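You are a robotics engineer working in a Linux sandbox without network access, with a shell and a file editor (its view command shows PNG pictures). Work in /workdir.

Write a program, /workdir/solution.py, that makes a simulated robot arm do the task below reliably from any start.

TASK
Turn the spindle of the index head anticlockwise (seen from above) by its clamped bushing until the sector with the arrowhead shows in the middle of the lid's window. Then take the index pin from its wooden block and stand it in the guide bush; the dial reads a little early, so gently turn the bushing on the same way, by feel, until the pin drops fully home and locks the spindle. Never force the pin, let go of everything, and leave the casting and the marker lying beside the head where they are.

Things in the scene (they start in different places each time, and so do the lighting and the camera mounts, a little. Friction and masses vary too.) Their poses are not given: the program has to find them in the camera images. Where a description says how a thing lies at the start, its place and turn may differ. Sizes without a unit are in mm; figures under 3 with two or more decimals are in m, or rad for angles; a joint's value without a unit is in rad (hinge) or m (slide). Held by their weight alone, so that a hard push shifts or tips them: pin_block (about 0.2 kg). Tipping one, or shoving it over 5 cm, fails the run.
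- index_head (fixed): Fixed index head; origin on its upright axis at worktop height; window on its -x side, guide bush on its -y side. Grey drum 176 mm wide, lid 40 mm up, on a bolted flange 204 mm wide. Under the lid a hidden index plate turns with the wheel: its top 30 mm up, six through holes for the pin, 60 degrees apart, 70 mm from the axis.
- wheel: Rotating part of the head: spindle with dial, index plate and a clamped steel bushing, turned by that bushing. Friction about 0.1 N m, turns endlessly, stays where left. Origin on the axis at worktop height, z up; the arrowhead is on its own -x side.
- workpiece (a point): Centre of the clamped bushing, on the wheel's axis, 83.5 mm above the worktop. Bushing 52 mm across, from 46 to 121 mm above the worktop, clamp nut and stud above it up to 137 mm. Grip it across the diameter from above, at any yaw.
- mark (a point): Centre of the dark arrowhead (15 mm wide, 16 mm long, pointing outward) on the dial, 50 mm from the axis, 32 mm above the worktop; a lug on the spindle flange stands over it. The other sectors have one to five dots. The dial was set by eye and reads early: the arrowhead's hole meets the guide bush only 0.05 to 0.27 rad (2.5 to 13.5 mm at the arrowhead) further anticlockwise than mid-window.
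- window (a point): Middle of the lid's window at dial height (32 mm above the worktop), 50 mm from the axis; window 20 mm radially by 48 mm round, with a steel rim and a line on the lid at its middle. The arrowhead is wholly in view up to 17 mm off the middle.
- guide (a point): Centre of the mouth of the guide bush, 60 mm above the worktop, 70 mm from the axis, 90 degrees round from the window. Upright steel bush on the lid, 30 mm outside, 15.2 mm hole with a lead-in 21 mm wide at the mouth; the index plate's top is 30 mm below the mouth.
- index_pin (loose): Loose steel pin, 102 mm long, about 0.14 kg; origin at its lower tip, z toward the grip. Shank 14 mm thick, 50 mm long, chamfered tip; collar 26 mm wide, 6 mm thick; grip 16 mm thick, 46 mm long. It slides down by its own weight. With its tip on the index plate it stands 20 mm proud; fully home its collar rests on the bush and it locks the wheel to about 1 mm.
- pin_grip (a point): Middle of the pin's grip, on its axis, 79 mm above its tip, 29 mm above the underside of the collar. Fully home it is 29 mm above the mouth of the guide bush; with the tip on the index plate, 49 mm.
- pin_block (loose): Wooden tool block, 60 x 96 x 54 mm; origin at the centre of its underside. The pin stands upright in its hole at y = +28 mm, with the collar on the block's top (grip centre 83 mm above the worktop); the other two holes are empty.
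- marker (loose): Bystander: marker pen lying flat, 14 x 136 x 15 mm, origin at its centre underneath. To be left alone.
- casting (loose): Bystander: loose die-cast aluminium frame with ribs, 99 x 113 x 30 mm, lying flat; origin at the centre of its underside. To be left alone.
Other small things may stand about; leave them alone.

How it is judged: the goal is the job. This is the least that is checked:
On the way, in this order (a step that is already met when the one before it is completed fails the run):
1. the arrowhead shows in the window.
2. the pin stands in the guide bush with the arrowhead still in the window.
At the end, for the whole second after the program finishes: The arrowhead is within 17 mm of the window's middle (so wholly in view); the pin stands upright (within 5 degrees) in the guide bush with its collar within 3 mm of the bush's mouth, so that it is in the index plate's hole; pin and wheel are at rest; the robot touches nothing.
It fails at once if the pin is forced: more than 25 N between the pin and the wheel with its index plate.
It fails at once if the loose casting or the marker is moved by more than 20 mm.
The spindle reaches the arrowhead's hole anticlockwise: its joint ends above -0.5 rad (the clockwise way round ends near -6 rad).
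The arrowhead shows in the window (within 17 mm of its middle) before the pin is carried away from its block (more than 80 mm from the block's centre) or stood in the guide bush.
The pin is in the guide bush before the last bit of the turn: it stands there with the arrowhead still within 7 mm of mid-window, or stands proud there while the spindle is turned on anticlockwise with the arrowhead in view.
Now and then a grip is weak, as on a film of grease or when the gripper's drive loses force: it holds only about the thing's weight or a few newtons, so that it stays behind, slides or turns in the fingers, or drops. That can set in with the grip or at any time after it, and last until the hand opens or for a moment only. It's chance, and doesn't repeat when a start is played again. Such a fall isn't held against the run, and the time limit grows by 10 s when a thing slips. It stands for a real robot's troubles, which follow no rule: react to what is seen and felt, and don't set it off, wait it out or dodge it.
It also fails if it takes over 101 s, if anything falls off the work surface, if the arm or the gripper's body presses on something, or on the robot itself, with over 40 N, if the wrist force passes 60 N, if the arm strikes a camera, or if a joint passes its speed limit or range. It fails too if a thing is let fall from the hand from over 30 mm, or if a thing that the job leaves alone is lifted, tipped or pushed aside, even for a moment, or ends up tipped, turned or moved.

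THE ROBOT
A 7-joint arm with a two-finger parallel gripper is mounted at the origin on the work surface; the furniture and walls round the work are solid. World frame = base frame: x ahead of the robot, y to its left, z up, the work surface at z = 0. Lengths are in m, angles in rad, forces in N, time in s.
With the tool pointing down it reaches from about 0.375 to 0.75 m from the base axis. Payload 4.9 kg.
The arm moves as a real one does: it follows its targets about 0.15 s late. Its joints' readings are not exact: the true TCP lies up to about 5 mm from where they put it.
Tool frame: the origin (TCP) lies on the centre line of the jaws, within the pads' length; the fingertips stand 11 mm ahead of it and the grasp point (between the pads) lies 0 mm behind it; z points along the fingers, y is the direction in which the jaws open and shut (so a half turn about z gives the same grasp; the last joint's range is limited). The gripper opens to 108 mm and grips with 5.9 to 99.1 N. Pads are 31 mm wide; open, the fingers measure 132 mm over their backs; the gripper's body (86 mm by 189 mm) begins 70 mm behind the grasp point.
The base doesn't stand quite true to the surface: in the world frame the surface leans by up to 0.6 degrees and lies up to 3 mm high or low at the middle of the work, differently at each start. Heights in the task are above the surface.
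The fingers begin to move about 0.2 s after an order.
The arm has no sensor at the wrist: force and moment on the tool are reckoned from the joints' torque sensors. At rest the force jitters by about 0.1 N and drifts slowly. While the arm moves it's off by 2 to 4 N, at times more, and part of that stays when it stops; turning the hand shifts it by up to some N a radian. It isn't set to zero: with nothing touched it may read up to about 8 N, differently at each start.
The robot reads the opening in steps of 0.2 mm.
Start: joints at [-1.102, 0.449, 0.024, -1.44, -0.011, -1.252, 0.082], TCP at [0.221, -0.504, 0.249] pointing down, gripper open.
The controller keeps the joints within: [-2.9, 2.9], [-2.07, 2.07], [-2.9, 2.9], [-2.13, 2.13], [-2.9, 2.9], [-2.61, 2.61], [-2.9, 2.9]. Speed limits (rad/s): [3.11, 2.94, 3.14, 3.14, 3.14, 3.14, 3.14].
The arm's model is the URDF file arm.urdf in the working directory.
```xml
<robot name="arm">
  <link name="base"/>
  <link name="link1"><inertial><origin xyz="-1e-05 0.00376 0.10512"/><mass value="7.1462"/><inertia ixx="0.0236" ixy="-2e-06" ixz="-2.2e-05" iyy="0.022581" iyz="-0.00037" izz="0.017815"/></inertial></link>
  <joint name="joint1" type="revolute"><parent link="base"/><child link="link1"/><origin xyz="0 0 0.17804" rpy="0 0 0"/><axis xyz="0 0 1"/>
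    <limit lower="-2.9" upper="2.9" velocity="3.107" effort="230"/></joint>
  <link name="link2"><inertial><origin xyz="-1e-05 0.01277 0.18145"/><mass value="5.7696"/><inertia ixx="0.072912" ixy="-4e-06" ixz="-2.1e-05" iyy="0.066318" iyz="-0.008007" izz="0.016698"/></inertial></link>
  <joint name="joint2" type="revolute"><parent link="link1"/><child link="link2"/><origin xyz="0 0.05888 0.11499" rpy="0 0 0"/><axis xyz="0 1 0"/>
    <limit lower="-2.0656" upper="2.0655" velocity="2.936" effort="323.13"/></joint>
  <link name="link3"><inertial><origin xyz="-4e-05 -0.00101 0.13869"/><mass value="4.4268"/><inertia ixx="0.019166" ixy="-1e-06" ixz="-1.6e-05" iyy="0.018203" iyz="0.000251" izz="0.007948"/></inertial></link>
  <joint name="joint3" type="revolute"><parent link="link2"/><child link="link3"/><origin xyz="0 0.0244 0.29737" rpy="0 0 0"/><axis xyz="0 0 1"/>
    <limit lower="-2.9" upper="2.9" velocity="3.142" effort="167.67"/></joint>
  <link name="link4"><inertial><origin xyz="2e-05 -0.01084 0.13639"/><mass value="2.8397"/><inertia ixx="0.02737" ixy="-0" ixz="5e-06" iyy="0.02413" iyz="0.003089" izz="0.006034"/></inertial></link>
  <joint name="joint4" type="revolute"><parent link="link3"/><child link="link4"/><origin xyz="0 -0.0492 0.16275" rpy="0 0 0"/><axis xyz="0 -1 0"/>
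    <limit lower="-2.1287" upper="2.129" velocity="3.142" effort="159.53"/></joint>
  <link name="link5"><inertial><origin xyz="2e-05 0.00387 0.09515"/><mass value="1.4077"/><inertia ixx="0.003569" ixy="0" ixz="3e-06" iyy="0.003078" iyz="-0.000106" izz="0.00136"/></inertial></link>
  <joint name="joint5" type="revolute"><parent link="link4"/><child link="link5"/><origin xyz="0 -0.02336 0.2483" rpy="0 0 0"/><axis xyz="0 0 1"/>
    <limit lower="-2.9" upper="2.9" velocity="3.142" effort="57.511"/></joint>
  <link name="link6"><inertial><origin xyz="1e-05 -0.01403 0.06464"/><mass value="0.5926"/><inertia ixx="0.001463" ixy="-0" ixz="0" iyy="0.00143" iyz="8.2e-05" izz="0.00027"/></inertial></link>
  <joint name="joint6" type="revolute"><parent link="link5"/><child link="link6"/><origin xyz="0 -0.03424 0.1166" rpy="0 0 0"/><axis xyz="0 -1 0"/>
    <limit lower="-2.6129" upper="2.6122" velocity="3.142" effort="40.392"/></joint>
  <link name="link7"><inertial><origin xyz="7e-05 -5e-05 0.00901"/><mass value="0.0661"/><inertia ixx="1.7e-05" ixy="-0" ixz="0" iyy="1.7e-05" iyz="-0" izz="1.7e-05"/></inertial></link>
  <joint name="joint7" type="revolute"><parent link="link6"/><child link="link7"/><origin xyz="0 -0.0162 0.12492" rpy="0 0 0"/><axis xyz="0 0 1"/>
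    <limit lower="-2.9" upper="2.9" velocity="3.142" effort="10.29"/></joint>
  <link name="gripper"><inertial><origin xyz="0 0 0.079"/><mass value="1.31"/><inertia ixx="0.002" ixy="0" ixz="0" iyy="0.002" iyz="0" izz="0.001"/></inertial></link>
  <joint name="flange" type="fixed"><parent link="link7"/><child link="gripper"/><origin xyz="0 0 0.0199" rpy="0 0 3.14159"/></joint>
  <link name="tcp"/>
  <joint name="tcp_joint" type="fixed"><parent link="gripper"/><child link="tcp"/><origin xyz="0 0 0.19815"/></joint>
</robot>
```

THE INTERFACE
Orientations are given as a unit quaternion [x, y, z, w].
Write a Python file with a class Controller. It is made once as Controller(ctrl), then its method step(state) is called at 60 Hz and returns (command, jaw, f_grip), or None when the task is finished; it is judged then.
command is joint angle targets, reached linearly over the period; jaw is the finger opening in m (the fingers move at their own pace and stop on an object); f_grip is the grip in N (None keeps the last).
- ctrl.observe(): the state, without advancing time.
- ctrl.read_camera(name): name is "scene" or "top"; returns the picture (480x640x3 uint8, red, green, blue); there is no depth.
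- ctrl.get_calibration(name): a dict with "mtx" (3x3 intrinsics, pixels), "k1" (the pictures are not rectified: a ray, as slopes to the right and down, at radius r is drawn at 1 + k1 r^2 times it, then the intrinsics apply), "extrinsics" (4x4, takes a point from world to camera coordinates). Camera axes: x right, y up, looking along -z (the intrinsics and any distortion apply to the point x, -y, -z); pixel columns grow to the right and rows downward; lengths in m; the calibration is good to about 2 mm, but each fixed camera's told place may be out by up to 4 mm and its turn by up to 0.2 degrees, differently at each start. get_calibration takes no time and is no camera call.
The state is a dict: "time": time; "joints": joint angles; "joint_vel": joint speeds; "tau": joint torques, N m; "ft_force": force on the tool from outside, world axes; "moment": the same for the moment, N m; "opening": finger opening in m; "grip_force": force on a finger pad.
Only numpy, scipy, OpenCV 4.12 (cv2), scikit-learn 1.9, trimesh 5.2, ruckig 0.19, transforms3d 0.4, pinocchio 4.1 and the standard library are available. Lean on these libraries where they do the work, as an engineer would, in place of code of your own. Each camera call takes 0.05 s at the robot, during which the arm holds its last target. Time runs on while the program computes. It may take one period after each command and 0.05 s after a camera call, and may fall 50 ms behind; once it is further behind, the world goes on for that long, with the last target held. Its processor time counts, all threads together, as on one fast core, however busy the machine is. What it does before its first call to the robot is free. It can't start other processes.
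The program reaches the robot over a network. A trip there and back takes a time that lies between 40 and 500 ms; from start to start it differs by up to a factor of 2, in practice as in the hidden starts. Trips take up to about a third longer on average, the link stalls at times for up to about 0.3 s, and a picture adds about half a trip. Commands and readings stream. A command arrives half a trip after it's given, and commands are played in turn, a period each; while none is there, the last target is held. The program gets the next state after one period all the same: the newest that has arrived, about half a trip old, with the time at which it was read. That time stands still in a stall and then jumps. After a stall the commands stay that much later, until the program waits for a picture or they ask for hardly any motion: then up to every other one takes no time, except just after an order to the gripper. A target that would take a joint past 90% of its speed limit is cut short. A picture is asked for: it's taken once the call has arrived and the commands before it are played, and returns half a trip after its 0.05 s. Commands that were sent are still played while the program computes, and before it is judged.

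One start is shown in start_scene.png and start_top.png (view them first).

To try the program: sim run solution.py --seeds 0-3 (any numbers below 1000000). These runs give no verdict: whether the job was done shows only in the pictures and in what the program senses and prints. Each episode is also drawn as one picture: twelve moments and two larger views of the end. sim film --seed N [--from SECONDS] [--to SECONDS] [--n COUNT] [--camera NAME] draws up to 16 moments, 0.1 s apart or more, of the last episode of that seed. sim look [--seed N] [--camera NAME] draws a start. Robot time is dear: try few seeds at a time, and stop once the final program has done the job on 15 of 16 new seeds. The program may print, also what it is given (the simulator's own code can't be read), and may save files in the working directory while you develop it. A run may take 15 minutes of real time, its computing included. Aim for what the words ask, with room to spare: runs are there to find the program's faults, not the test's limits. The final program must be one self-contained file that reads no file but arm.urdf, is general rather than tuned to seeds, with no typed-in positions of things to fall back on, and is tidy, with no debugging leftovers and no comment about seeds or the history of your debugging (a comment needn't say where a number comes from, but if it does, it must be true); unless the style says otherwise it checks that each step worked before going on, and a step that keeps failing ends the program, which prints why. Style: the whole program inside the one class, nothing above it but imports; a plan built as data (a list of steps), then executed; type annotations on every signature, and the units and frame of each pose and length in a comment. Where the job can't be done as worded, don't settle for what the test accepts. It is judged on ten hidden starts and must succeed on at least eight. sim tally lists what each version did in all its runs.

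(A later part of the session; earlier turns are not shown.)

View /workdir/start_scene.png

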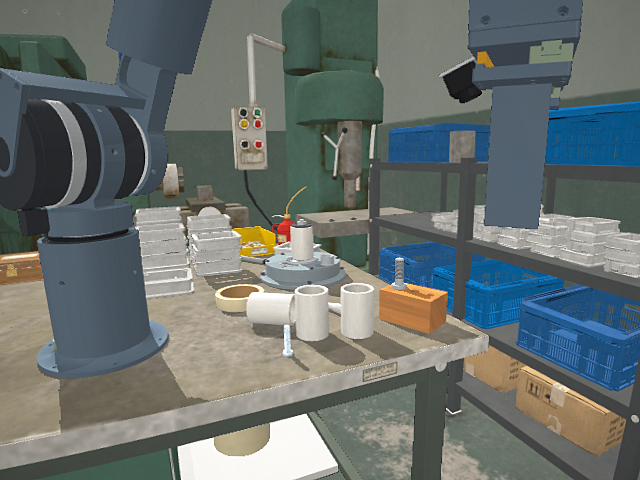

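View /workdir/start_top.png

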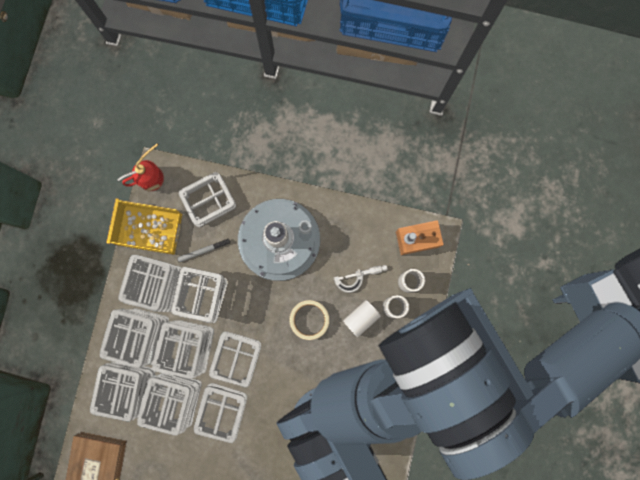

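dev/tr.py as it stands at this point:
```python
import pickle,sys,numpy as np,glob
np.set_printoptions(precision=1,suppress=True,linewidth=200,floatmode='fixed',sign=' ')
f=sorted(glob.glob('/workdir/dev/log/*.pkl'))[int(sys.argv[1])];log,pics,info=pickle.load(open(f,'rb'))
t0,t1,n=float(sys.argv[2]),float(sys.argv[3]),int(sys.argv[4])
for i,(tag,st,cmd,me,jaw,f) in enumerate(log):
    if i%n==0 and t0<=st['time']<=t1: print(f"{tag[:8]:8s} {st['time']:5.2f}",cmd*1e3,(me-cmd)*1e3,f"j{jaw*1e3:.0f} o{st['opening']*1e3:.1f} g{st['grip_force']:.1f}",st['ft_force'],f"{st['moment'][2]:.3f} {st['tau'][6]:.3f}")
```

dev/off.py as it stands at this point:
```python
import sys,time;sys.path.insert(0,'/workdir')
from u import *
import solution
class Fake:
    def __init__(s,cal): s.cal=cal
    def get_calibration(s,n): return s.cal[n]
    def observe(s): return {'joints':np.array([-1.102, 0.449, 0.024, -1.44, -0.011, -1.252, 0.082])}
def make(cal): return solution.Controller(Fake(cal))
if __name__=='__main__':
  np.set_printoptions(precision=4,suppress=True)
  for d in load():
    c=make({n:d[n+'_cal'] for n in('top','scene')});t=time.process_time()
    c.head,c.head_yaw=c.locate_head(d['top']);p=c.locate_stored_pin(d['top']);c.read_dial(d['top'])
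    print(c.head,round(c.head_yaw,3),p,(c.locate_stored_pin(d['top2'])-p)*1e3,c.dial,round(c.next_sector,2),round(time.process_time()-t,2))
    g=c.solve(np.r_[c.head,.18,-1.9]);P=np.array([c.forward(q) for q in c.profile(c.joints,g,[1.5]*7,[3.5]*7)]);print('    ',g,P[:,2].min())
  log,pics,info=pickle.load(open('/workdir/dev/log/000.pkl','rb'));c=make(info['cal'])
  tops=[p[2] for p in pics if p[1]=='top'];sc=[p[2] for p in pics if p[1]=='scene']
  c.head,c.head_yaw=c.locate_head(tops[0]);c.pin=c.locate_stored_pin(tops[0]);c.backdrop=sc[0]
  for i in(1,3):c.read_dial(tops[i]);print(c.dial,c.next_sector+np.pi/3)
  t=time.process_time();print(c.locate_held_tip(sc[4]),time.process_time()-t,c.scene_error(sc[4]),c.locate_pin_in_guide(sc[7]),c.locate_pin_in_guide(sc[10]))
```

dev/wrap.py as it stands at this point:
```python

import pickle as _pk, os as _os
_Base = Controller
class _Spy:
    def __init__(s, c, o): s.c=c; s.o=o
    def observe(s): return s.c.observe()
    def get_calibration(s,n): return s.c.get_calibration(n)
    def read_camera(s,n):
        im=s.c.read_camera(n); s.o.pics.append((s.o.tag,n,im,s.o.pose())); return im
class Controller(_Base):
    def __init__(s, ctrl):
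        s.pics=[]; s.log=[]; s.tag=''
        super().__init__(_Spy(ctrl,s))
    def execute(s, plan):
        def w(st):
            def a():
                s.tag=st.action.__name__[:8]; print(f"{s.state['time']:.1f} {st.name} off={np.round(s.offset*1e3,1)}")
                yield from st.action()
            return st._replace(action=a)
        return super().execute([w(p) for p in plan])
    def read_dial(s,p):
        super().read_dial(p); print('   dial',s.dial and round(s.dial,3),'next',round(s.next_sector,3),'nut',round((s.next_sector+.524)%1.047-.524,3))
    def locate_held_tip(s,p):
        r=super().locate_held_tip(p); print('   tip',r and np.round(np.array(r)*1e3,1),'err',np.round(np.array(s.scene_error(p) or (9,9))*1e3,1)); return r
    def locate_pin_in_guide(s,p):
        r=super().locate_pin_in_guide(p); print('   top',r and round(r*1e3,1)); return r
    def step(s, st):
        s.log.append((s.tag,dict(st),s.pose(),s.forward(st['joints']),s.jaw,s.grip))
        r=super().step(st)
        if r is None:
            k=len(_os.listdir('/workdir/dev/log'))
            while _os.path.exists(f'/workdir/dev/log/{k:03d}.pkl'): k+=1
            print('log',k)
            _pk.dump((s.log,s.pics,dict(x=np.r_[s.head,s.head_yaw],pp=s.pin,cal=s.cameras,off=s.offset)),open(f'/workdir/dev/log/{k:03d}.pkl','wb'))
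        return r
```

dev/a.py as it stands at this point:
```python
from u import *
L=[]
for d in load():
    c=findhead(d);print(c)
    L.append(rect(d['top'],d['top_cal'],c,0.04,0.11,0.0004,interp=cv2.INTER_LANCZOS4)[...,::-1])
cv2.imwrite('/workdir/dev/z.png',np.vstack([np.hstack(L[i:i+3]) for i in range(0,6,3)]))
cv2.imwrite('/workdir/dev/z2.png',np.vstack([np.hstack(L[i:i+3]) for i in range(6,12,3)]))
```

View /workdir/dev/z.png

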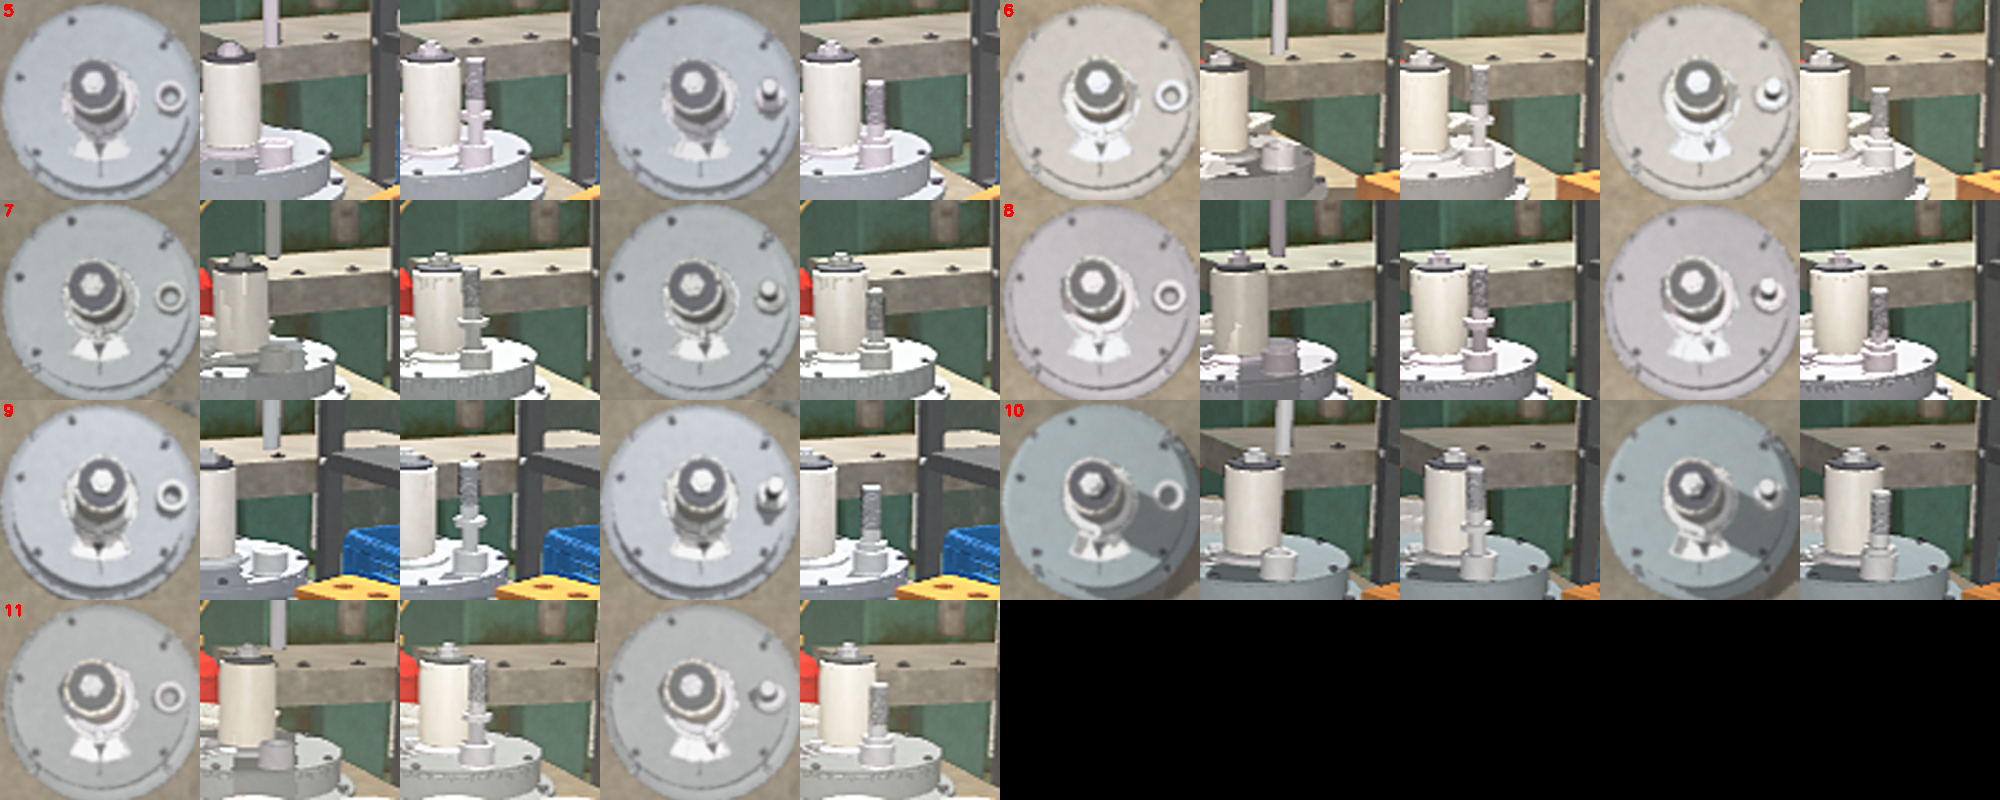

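```bash
cd /workdir; python dev/tr.py 11 27.5 33.5 10 | cut -c1-150; python - <<'E'
import pickle,numpy as np,cv2
im=np.full((11*130,1000,3),255,np.uint8)
for r,k in enumerate(range(1,12)):
    log,pics,info=pickle.load(open(f'/workdir/dev/log/{k:03d}.pkl','rb'))
    j=next(i for i,l in enumerate(log) if l[0]=='turn_unt' and l[4]==0);m0=log[j][1]['moment'][2]
    L=log[j:j+500];M=m0-np.array([l[1]['moment'][2] for l in L]);y0=r*130+95
    for v,c in((0,(200,200,200)),(.28,(200,200,255)),(.5,(200,255,200))):cv2.line(im,(0,int(y0-v*100)),(1000,int(y0-v*100)),c)
    cv2.polylines(im,[np.c_[np.arange(len(M))*2,y0-M*100].astype(np.int32)],False,(0,0,0));cv2.putText(im,str(k),(0,y0-40),0,.5,(255,0,0))
cv2.imwrite('/workdir/dev/z.png',im)
E
```

View /workdir/dev/z.png

```text
stand_pi 28.22 [ 438.8   21.1  219.5 -657.6] [-0.0  0.1  0.5 -0.2] j0 o15.5 g25.0 [ 0.9  1.7  0.8] -0.286 -0.204
stand_pi 28.39 [ 438.9   21.1  212.0 -657.6] [-0.1  0.1  8.0 -0.2] j0 o15.5 g25.0 [ 1.2  1.9  0.7] -0.291 -0.221
stand_pi 28.57 [ 439.0   20.9  194.6 -657.6] [-0.3  0.3 25.5 -0.1] j0 o15.5 g25.0 [ 1.1  1.9  0.8] -0.295 -0.241
stand_pi 28.71 [ 439.3   20.8  174.6 -657.6] [-0.5  0.4 45.5 -0.1] j0 o15.5 g25.0 [ 1.1  2.1  0.4] -0.334 -0.276
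stand_pi 28.89 [ 439.4   20.6  155.5 -657.6] [  0.0   0.6  60.3   0.1] j0 o15.5 g25.0 [ 1.2  1.7  0.6] -0.217 -0.134
stand_pi 29.06 [ 439.6   20.5  144.6 -657.6] [-0.3  0.6 56.5  0.3] j0 o15.5 g25.0 [-0.2  1.4  0.7] -0.256 -0.147
stand_pi 29.15 [ 439.6   20.5  143.0 -657.6] [-0.5  0.5 47.3  0.4] j0 o15.5 g25.0 [-0.0  1.9  1.6] -0.335 -0.225
stand_pi 29.39 [ 439.6   20.5  143.0 -657.6] [-0.5  0.4 20.5  0.7] j0 o15.5 g25.0 [ 0.4  2.8  1.3] -0.479 -0.376
stand_pi 29.54 [ 439.6   20.5  143.0 -657.6] [-0.5  0.3  8.0  0.6] j0 o15.5 g25.0 [-0.2  2.6  0.5] -0.439 -0.338
stand_pi 29.71 [ 439.6   20.5  143.0 -657.6] [-0.1  0.1  1.5  0.2] j0 o15.7 g6.0 [-0.2  1.3  0.1] -0.255 -0.146
stand_pi 29.88 [ 439.6   20.5  143.0 -657.6] [ 0.1  0.0  0.4  0.1] j0 o15.7 g6.0 [-0.0  1.3  0.5] -0.205 -0.098
stand_pi 30.06 [ 439.6   20.5  141.9 -657.6] [ 0.2  0.0  1.4  0.0] j0 o15.7 g6.0 [-0.1  1.1  0.4] -0.222 -0.110
stand_pi 30.23 [ 439.6   20.5  140.8 -657.6] [ 0.1  0.0  2.3  0.0] j0 o15.7 g6.0 [ 0.2  0.8  0.3] -0.167 -0.062
stand_pi 30.38 [ 439.6   20.5  139.6 -657.6] [ 0.0 -0.0  3.4 -0.0] j0 o15.7 g6.0 [ 0.3  1.2  0.6] -0.177 -0.064
stand_pi 30.52 [ 439.6   20.5  138.4 -657.6] [ 0.0  0.0  4.1 -0.0] j0 o15.7 g6.0 [ 0.6  1.7  0.9] -0.260 -0.160
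stand_pi 30.71 [ 439.6   20.5  137.3 -657.6] [-0.0 -0.0  4.0 -0.0] j0 o15.7 g6.0 [-0.7  1.6  1.1] -0.337 -0.231
stand_pi 30.82 [ 439.6   20.5  136.1 -657.6] [-0.0 -0.0  4.4 -0.0] j0 o15.7 g6.0 [-0.2  1.9  1.2] -0.316 -0.210
stand_pi 31.07 [ 439.6   20.5  134.9 -657.6] [ 0.0 -0.0  3.9 -0.0] j0 o15.7 g6.0 [ 0.2  2.6  2.1] -0.458 -0.362
stand_pi 31.23 [ 439.6   20.5  133.8 -657.6] [ 0.0 -0.0  4.0 -0.0] j0 o15.7 g6.0 [ 0.1  2.5  1.4] -0.436 -0.332
stand_pi 31.38 [ 439.6   20.5  132.6 -657.6] [ 0.0 -0.0  4.0 -0.0] j0 o15.7 g6.0 [ 0.7  2.7  0.8] -0.443 -0.339
stand_pi 31.55 [ 439.6   20.5  131.4 -657.6] [ 0.0 -0.0  4.0 -0.1] j0 o15.7 g6.0 [-0.3  2.2  0.6] -0.394 -0.288
stand_pi 31.73 [ 439.6   20.5  130.3 -657.6] [ 0.0 -0.0  3.9 -0.1] j0 o15.7 g6.0 [-0.2  2.8  0.8] -0.503 -0.394
stand_pi 31.89 [ 439.6   20.5  129.5 -657.6] [ 0.0 -0.0  3.6 -0.1] j0 o15.7 g6.0 [ 1.0  2.7  0.9] -0.421 -0.321
stand_pi 32.07 [ 439.6   20.5  127.5 -657.6] [ 0.0 -0.0  4.4 -0.1] j0 o15.7 g6.0 [ 1.5  2.6  0.4] -0.392 -0.293
stand_pi 32.23 [ 439.6   20.5  125.5 -657.6] [-0.0 -0.0  5.3 -0.1] j0 o15.7 g6.0 [ 1.2  2.0 -0.1] -0.297 -0.192
stand_pi 32.29 [ 439.6   20.5  123.5 -657.6] [-0.0 -0.1  6.9 -0.1] j0 o15.7 g6.0 [ 1.0  1.7  0.6] -0.243 -0.141
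stand_pi 32.57 [ 439.6   20.5  121.5 -657.6] [ 0.0 -0.1  6.4 -0.1] j0 o15.7 g6.0 [-0.7  1.8  0.7] -0.356 -0.234
stand_pi 32.65 [ 439.6   20.5  119.5 -657.6] [-0.0 -0.1  7.4 -0.1] j0 o15.7 g6.0 [-0.5  2.0  1.3] -0.359 -0.253
stand_pi 32.88 [ 439.6   20.5  117.5 -657.6] [-0.0 -0.1  6.8 -0.2] j0 o15.7 g6.0 [-0.9  1.8  2.0] -0.357 -0.253
stand_pi 33.05 [ 439.6   20.5  115.5 -657.6] [-0.1 -0.1  7.0 -0.2] j0 o15.7 g6.0 [-0.4  1.8  1.6] -0.338 -0.229
stand_pi 33.19 [ 439.6   20.5  113.5 -657.6] [ 0.1 -0.1  7.9 -0.2] j0 o15.7 g6.0 [-0.8  1.5  1.2] -0.325 -0.215
stand_pi 33.39 [ 439.6   20.5  111.5 -657.6] [ 0.0 -0.1  7.5 -0.2] j0 o15.7 g6.0 [-1.6  2.2  1.4] -0.431 -0.321
```

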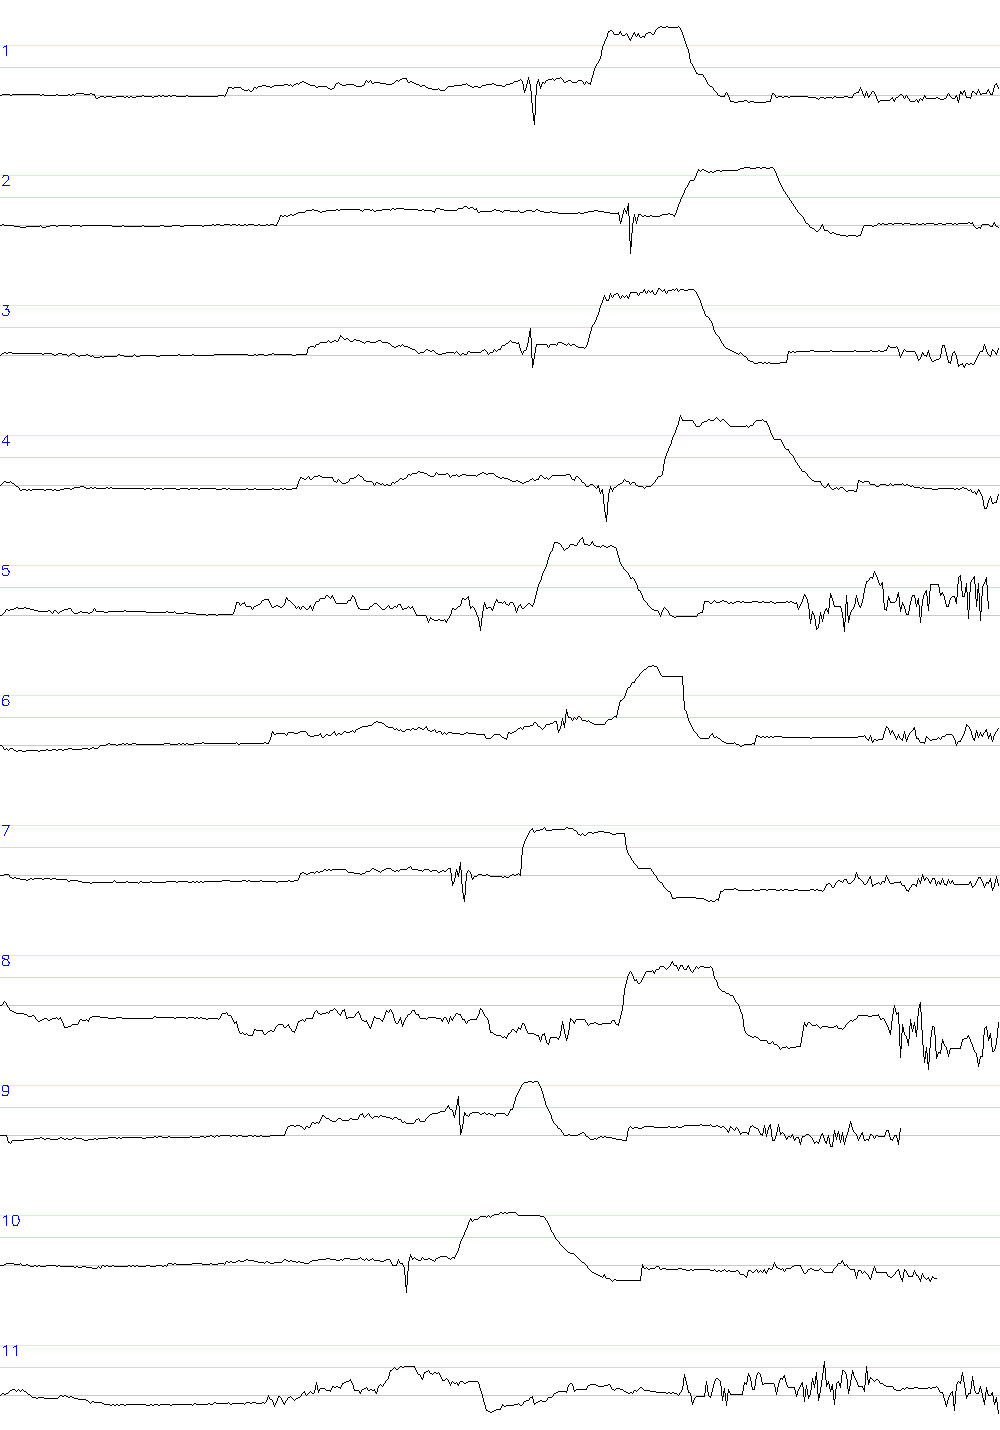

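```bash
cd /workdir; python dev/tr.py 11 33.3 35.5 5 | cut -c1-150; cat > dev/sc.py <<'E'
import pickle,sys,numpy as np,cv2
sys.path.insert(0,'/workdir/dev');from off import make
R=[]
for k in sys.argv[1:]:
    log,pics,info=pickle.load(open(f'/workdir/dev/log/{int(k):03d}.pkl','rb'));c=make(info['cal']);x=info['x'];c.head,c.head_yaw=x[:2],x[2];c.pin=info['pp']
    T=lambda tag,n:[p[2] for p in pics if p[0]==tag and p[1]==n]
    c.backdrop=T('take_pin','scene')[-1];im=T('stand_pi','scene')[0]
    u,v=c.project('scene',np.r_[c.guide(),.15]).astype(int)
    f=lambda a:cv2.resize(a[v-40:v+50,u-15:u+45],None,fx=4,fy=4,interpolation=cv2.INTER_NEAREST)
    D=np.clip(cv2.absdiff(im,c.backdrop).max(-1)*12.75,0,255).astype(np.uint8)
    R.append(np.vstack([f(im)[...,::-1],cv2.cvtColor(f(D),cv2.COLOR_GRAY2BGR)]))
cv2.imwrite('/workdir/dev/z.png',np.hstack(R))
E
python dev/sc.py 5 6 7 8 9 10 11
```

View /workdir/dev/z.png

```text
stand_pi 33.39 [ 439.6   20.5  111.5 -657.6] [ 0.0 -0.1  7.5 -0.2] j0 o15.7 g6.0 [-1.6  2.2  1.4] -0.431 -0.321
stand_pi 33.48 [ 439.6   20.5  110.5 -657.6] [-0.0 -0.1  7.4 -0.2] j0 o15.7 g6.0 [-0.9  2.0  1.3] -0.377 -0.266
stand_pi 33.57 [ 439.6   20.5  110.0 -657.6] [ 0.0 -0.1  6.9 -0.2] j0 o15.7 g6.0 [-0.1  1.7  8.6] -0.262 -0.161
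stand_pi 33.60 [ 439.6   20.5  110.7 -657.6] [ 0.3 -0.2  6.1  0.1] j0 o15.7 g6.0 [  0.7   1.5  14.5] -0.266 -0.166
stand_pi 33.68 [ 439.6   20.5  113.8 -657.6] [ 1.0 -0.1  2.6  0.3] j0 o15.7 g6.0 [  0.3   1.4  14.6] -0.274 -0.181
stand_pi 33.71 [ 439.6   20.5  116.6 -657.6] [ 1.1 -0.2 -0.4  0.3] j0 o15.7 g6.0 [  0.4   1.4  14.5] -0.288 -0.181
stand_pi 33.79 [ 439.6   20.5  116.9 -657.6] [ 1.1 -0.2 -1.7  0.2] j34 o15.7 g6.0 [  0.1   1.1  14.7] -0.257 -0.146
stand_pi 33.96 [ 439.6   20.5  116.9 -657.6] [ 1.1 -0.2 -3.7  0.2] j34 o15.7 g6.0 [  0.9   0.3  15.5] -0.123 -0.017
stand_pi 34.07 [ 439.6   20.5  116.9 -657.6] [ 1.0 -0.2 -5.0  0.2] j34 o15.7 g6.0 [  0.3   0.6  15.4] -0.165 -0.060
stand_pi 34.14 [ 439.6   20.5  116.9 -657.6] [ 0.9 -0.2 -5.6  0.2] j34 o15.7 g6.0 [  0.5   1.2  15.7] -0.265 -0.169
stand_pi 34.23 [ 439.6   20.5  116.9 -657.6] [ 0.6 -0.3 -5.5  0.2] j34 o15.7 g6.0 [ 0.9  0.9  9.6] -0.145 -0.072
stand_pi 34.31 [ 439.6   20.5  116.9 -657.6] [-0.6 -0.5 -4.3  0.2] j34 o15.7 g6.0 [ 1.5  0.7  1.1] -0.098 -0.124
stand_pi 34.39 [ 439.6   20.5  116.9 -657.6] [-0.3 -0.5 -2.1  0.1] j34 o15.7 g6.0 [ 1.0  0.9  0.9] -0.178 -0.278
stand_pi 34.44 [ 439.6   20.5  116.9 -657.6] [-0.1 -0.4 -1.1  0.2] j34 o15.7 g6.0 [ 0.9  0.2  0.8] -0.041 -0.145
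stand_pi 34.52 [ 439.6   20.5  116.9 -657.6] [-0.1 -0.3 -0.4  0.1] j34 o15.9 g1.3 [ 0.7  0.0  0.3] 0.000 -0.103
stand_pi 34.60 [ 439.6   20.5  116.9 -657.6] [-0.2 -0.2 -0.3  0.1] j34 o21.9 g0.0 [ 0.5  0.1  1.2] -0.011 -0.108
stand_pi 34.68 [ 439.6   20.5  117.1 -657.6] [-0.1 -0.2 -0.4 -0.0] j34 o31.0 g0.0 [ 0.5  0.1  1.2] -0.022 -0.120
stand_pi 34.81 [ 439.6   20.5  119.7 -657.6] [-0.1 -0.1 -2.9 -0.1] j34 o33.8 g0.0 [ 0.7  0.6  1.3] -0.054 -0.158
stand_pi 34.89 [ 439.6   20.5  128.3 -657.6] [ -0.1  -0.1 -11.5  -0.1] j34 o34.0 g0.0 [ 0.5  0.5  1.5] -0.062 -0.175
stand_pi 34.98 [ 439.6   20.5  142.3 -657.6] [ -0.0  -0.1 -25.5  -0.1] j34 o34.0 g0.0 [ 0.8  0.7  1.6] -0.097 -0.200
stand_pi 35.07 [ 439.6   20.5  158.0 -657.6] [ -0.0  -0.1 -41.0  -0.1] j34 o34.0 g0.0 [ 0.4  0.6  1.5] -0.075 -0.169
stand_pi 35.13 [ 439.6   20.5  171.1 -657.6] [ -0.0  -0.1 -54.2  -0.1] j34 o34.0 g0.0 [ 0.6  0.6  1.6] -0.067 -0.179
stand_pi 35.17 [ 439.6   20.5  178.2 -657.6] [ -0.0  -0.1 -61.3  -0.1] j34 o34.0 g0.0 [ 0.5  0.6  1.5] -0.091 -0.188
stand_pi 35.26 [ 439.6   20.5  180.0 -657.6] [ -0.2  -0.1 -62.4  -0.1] j34 o34.0 g0.0 [ 0.7  0.8  0.8] -0.099 -0.198
stand_pi 35.34 [ 439.6   20.3  180.0 -657.8] [ -0.7   0.1 -59.2   0.1] j34 o34.0 g0.0 [-0.3  1.4  0.5] -0.272 -0.372
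stand_pi 35.48 [ 440.7   16.4  180.5 -661.5] [ -1.6   4.1 -42.1   4.0] j34 o34.0 g0.0 [ 1.1  1.9  0.7] -0.276 -0.383
```

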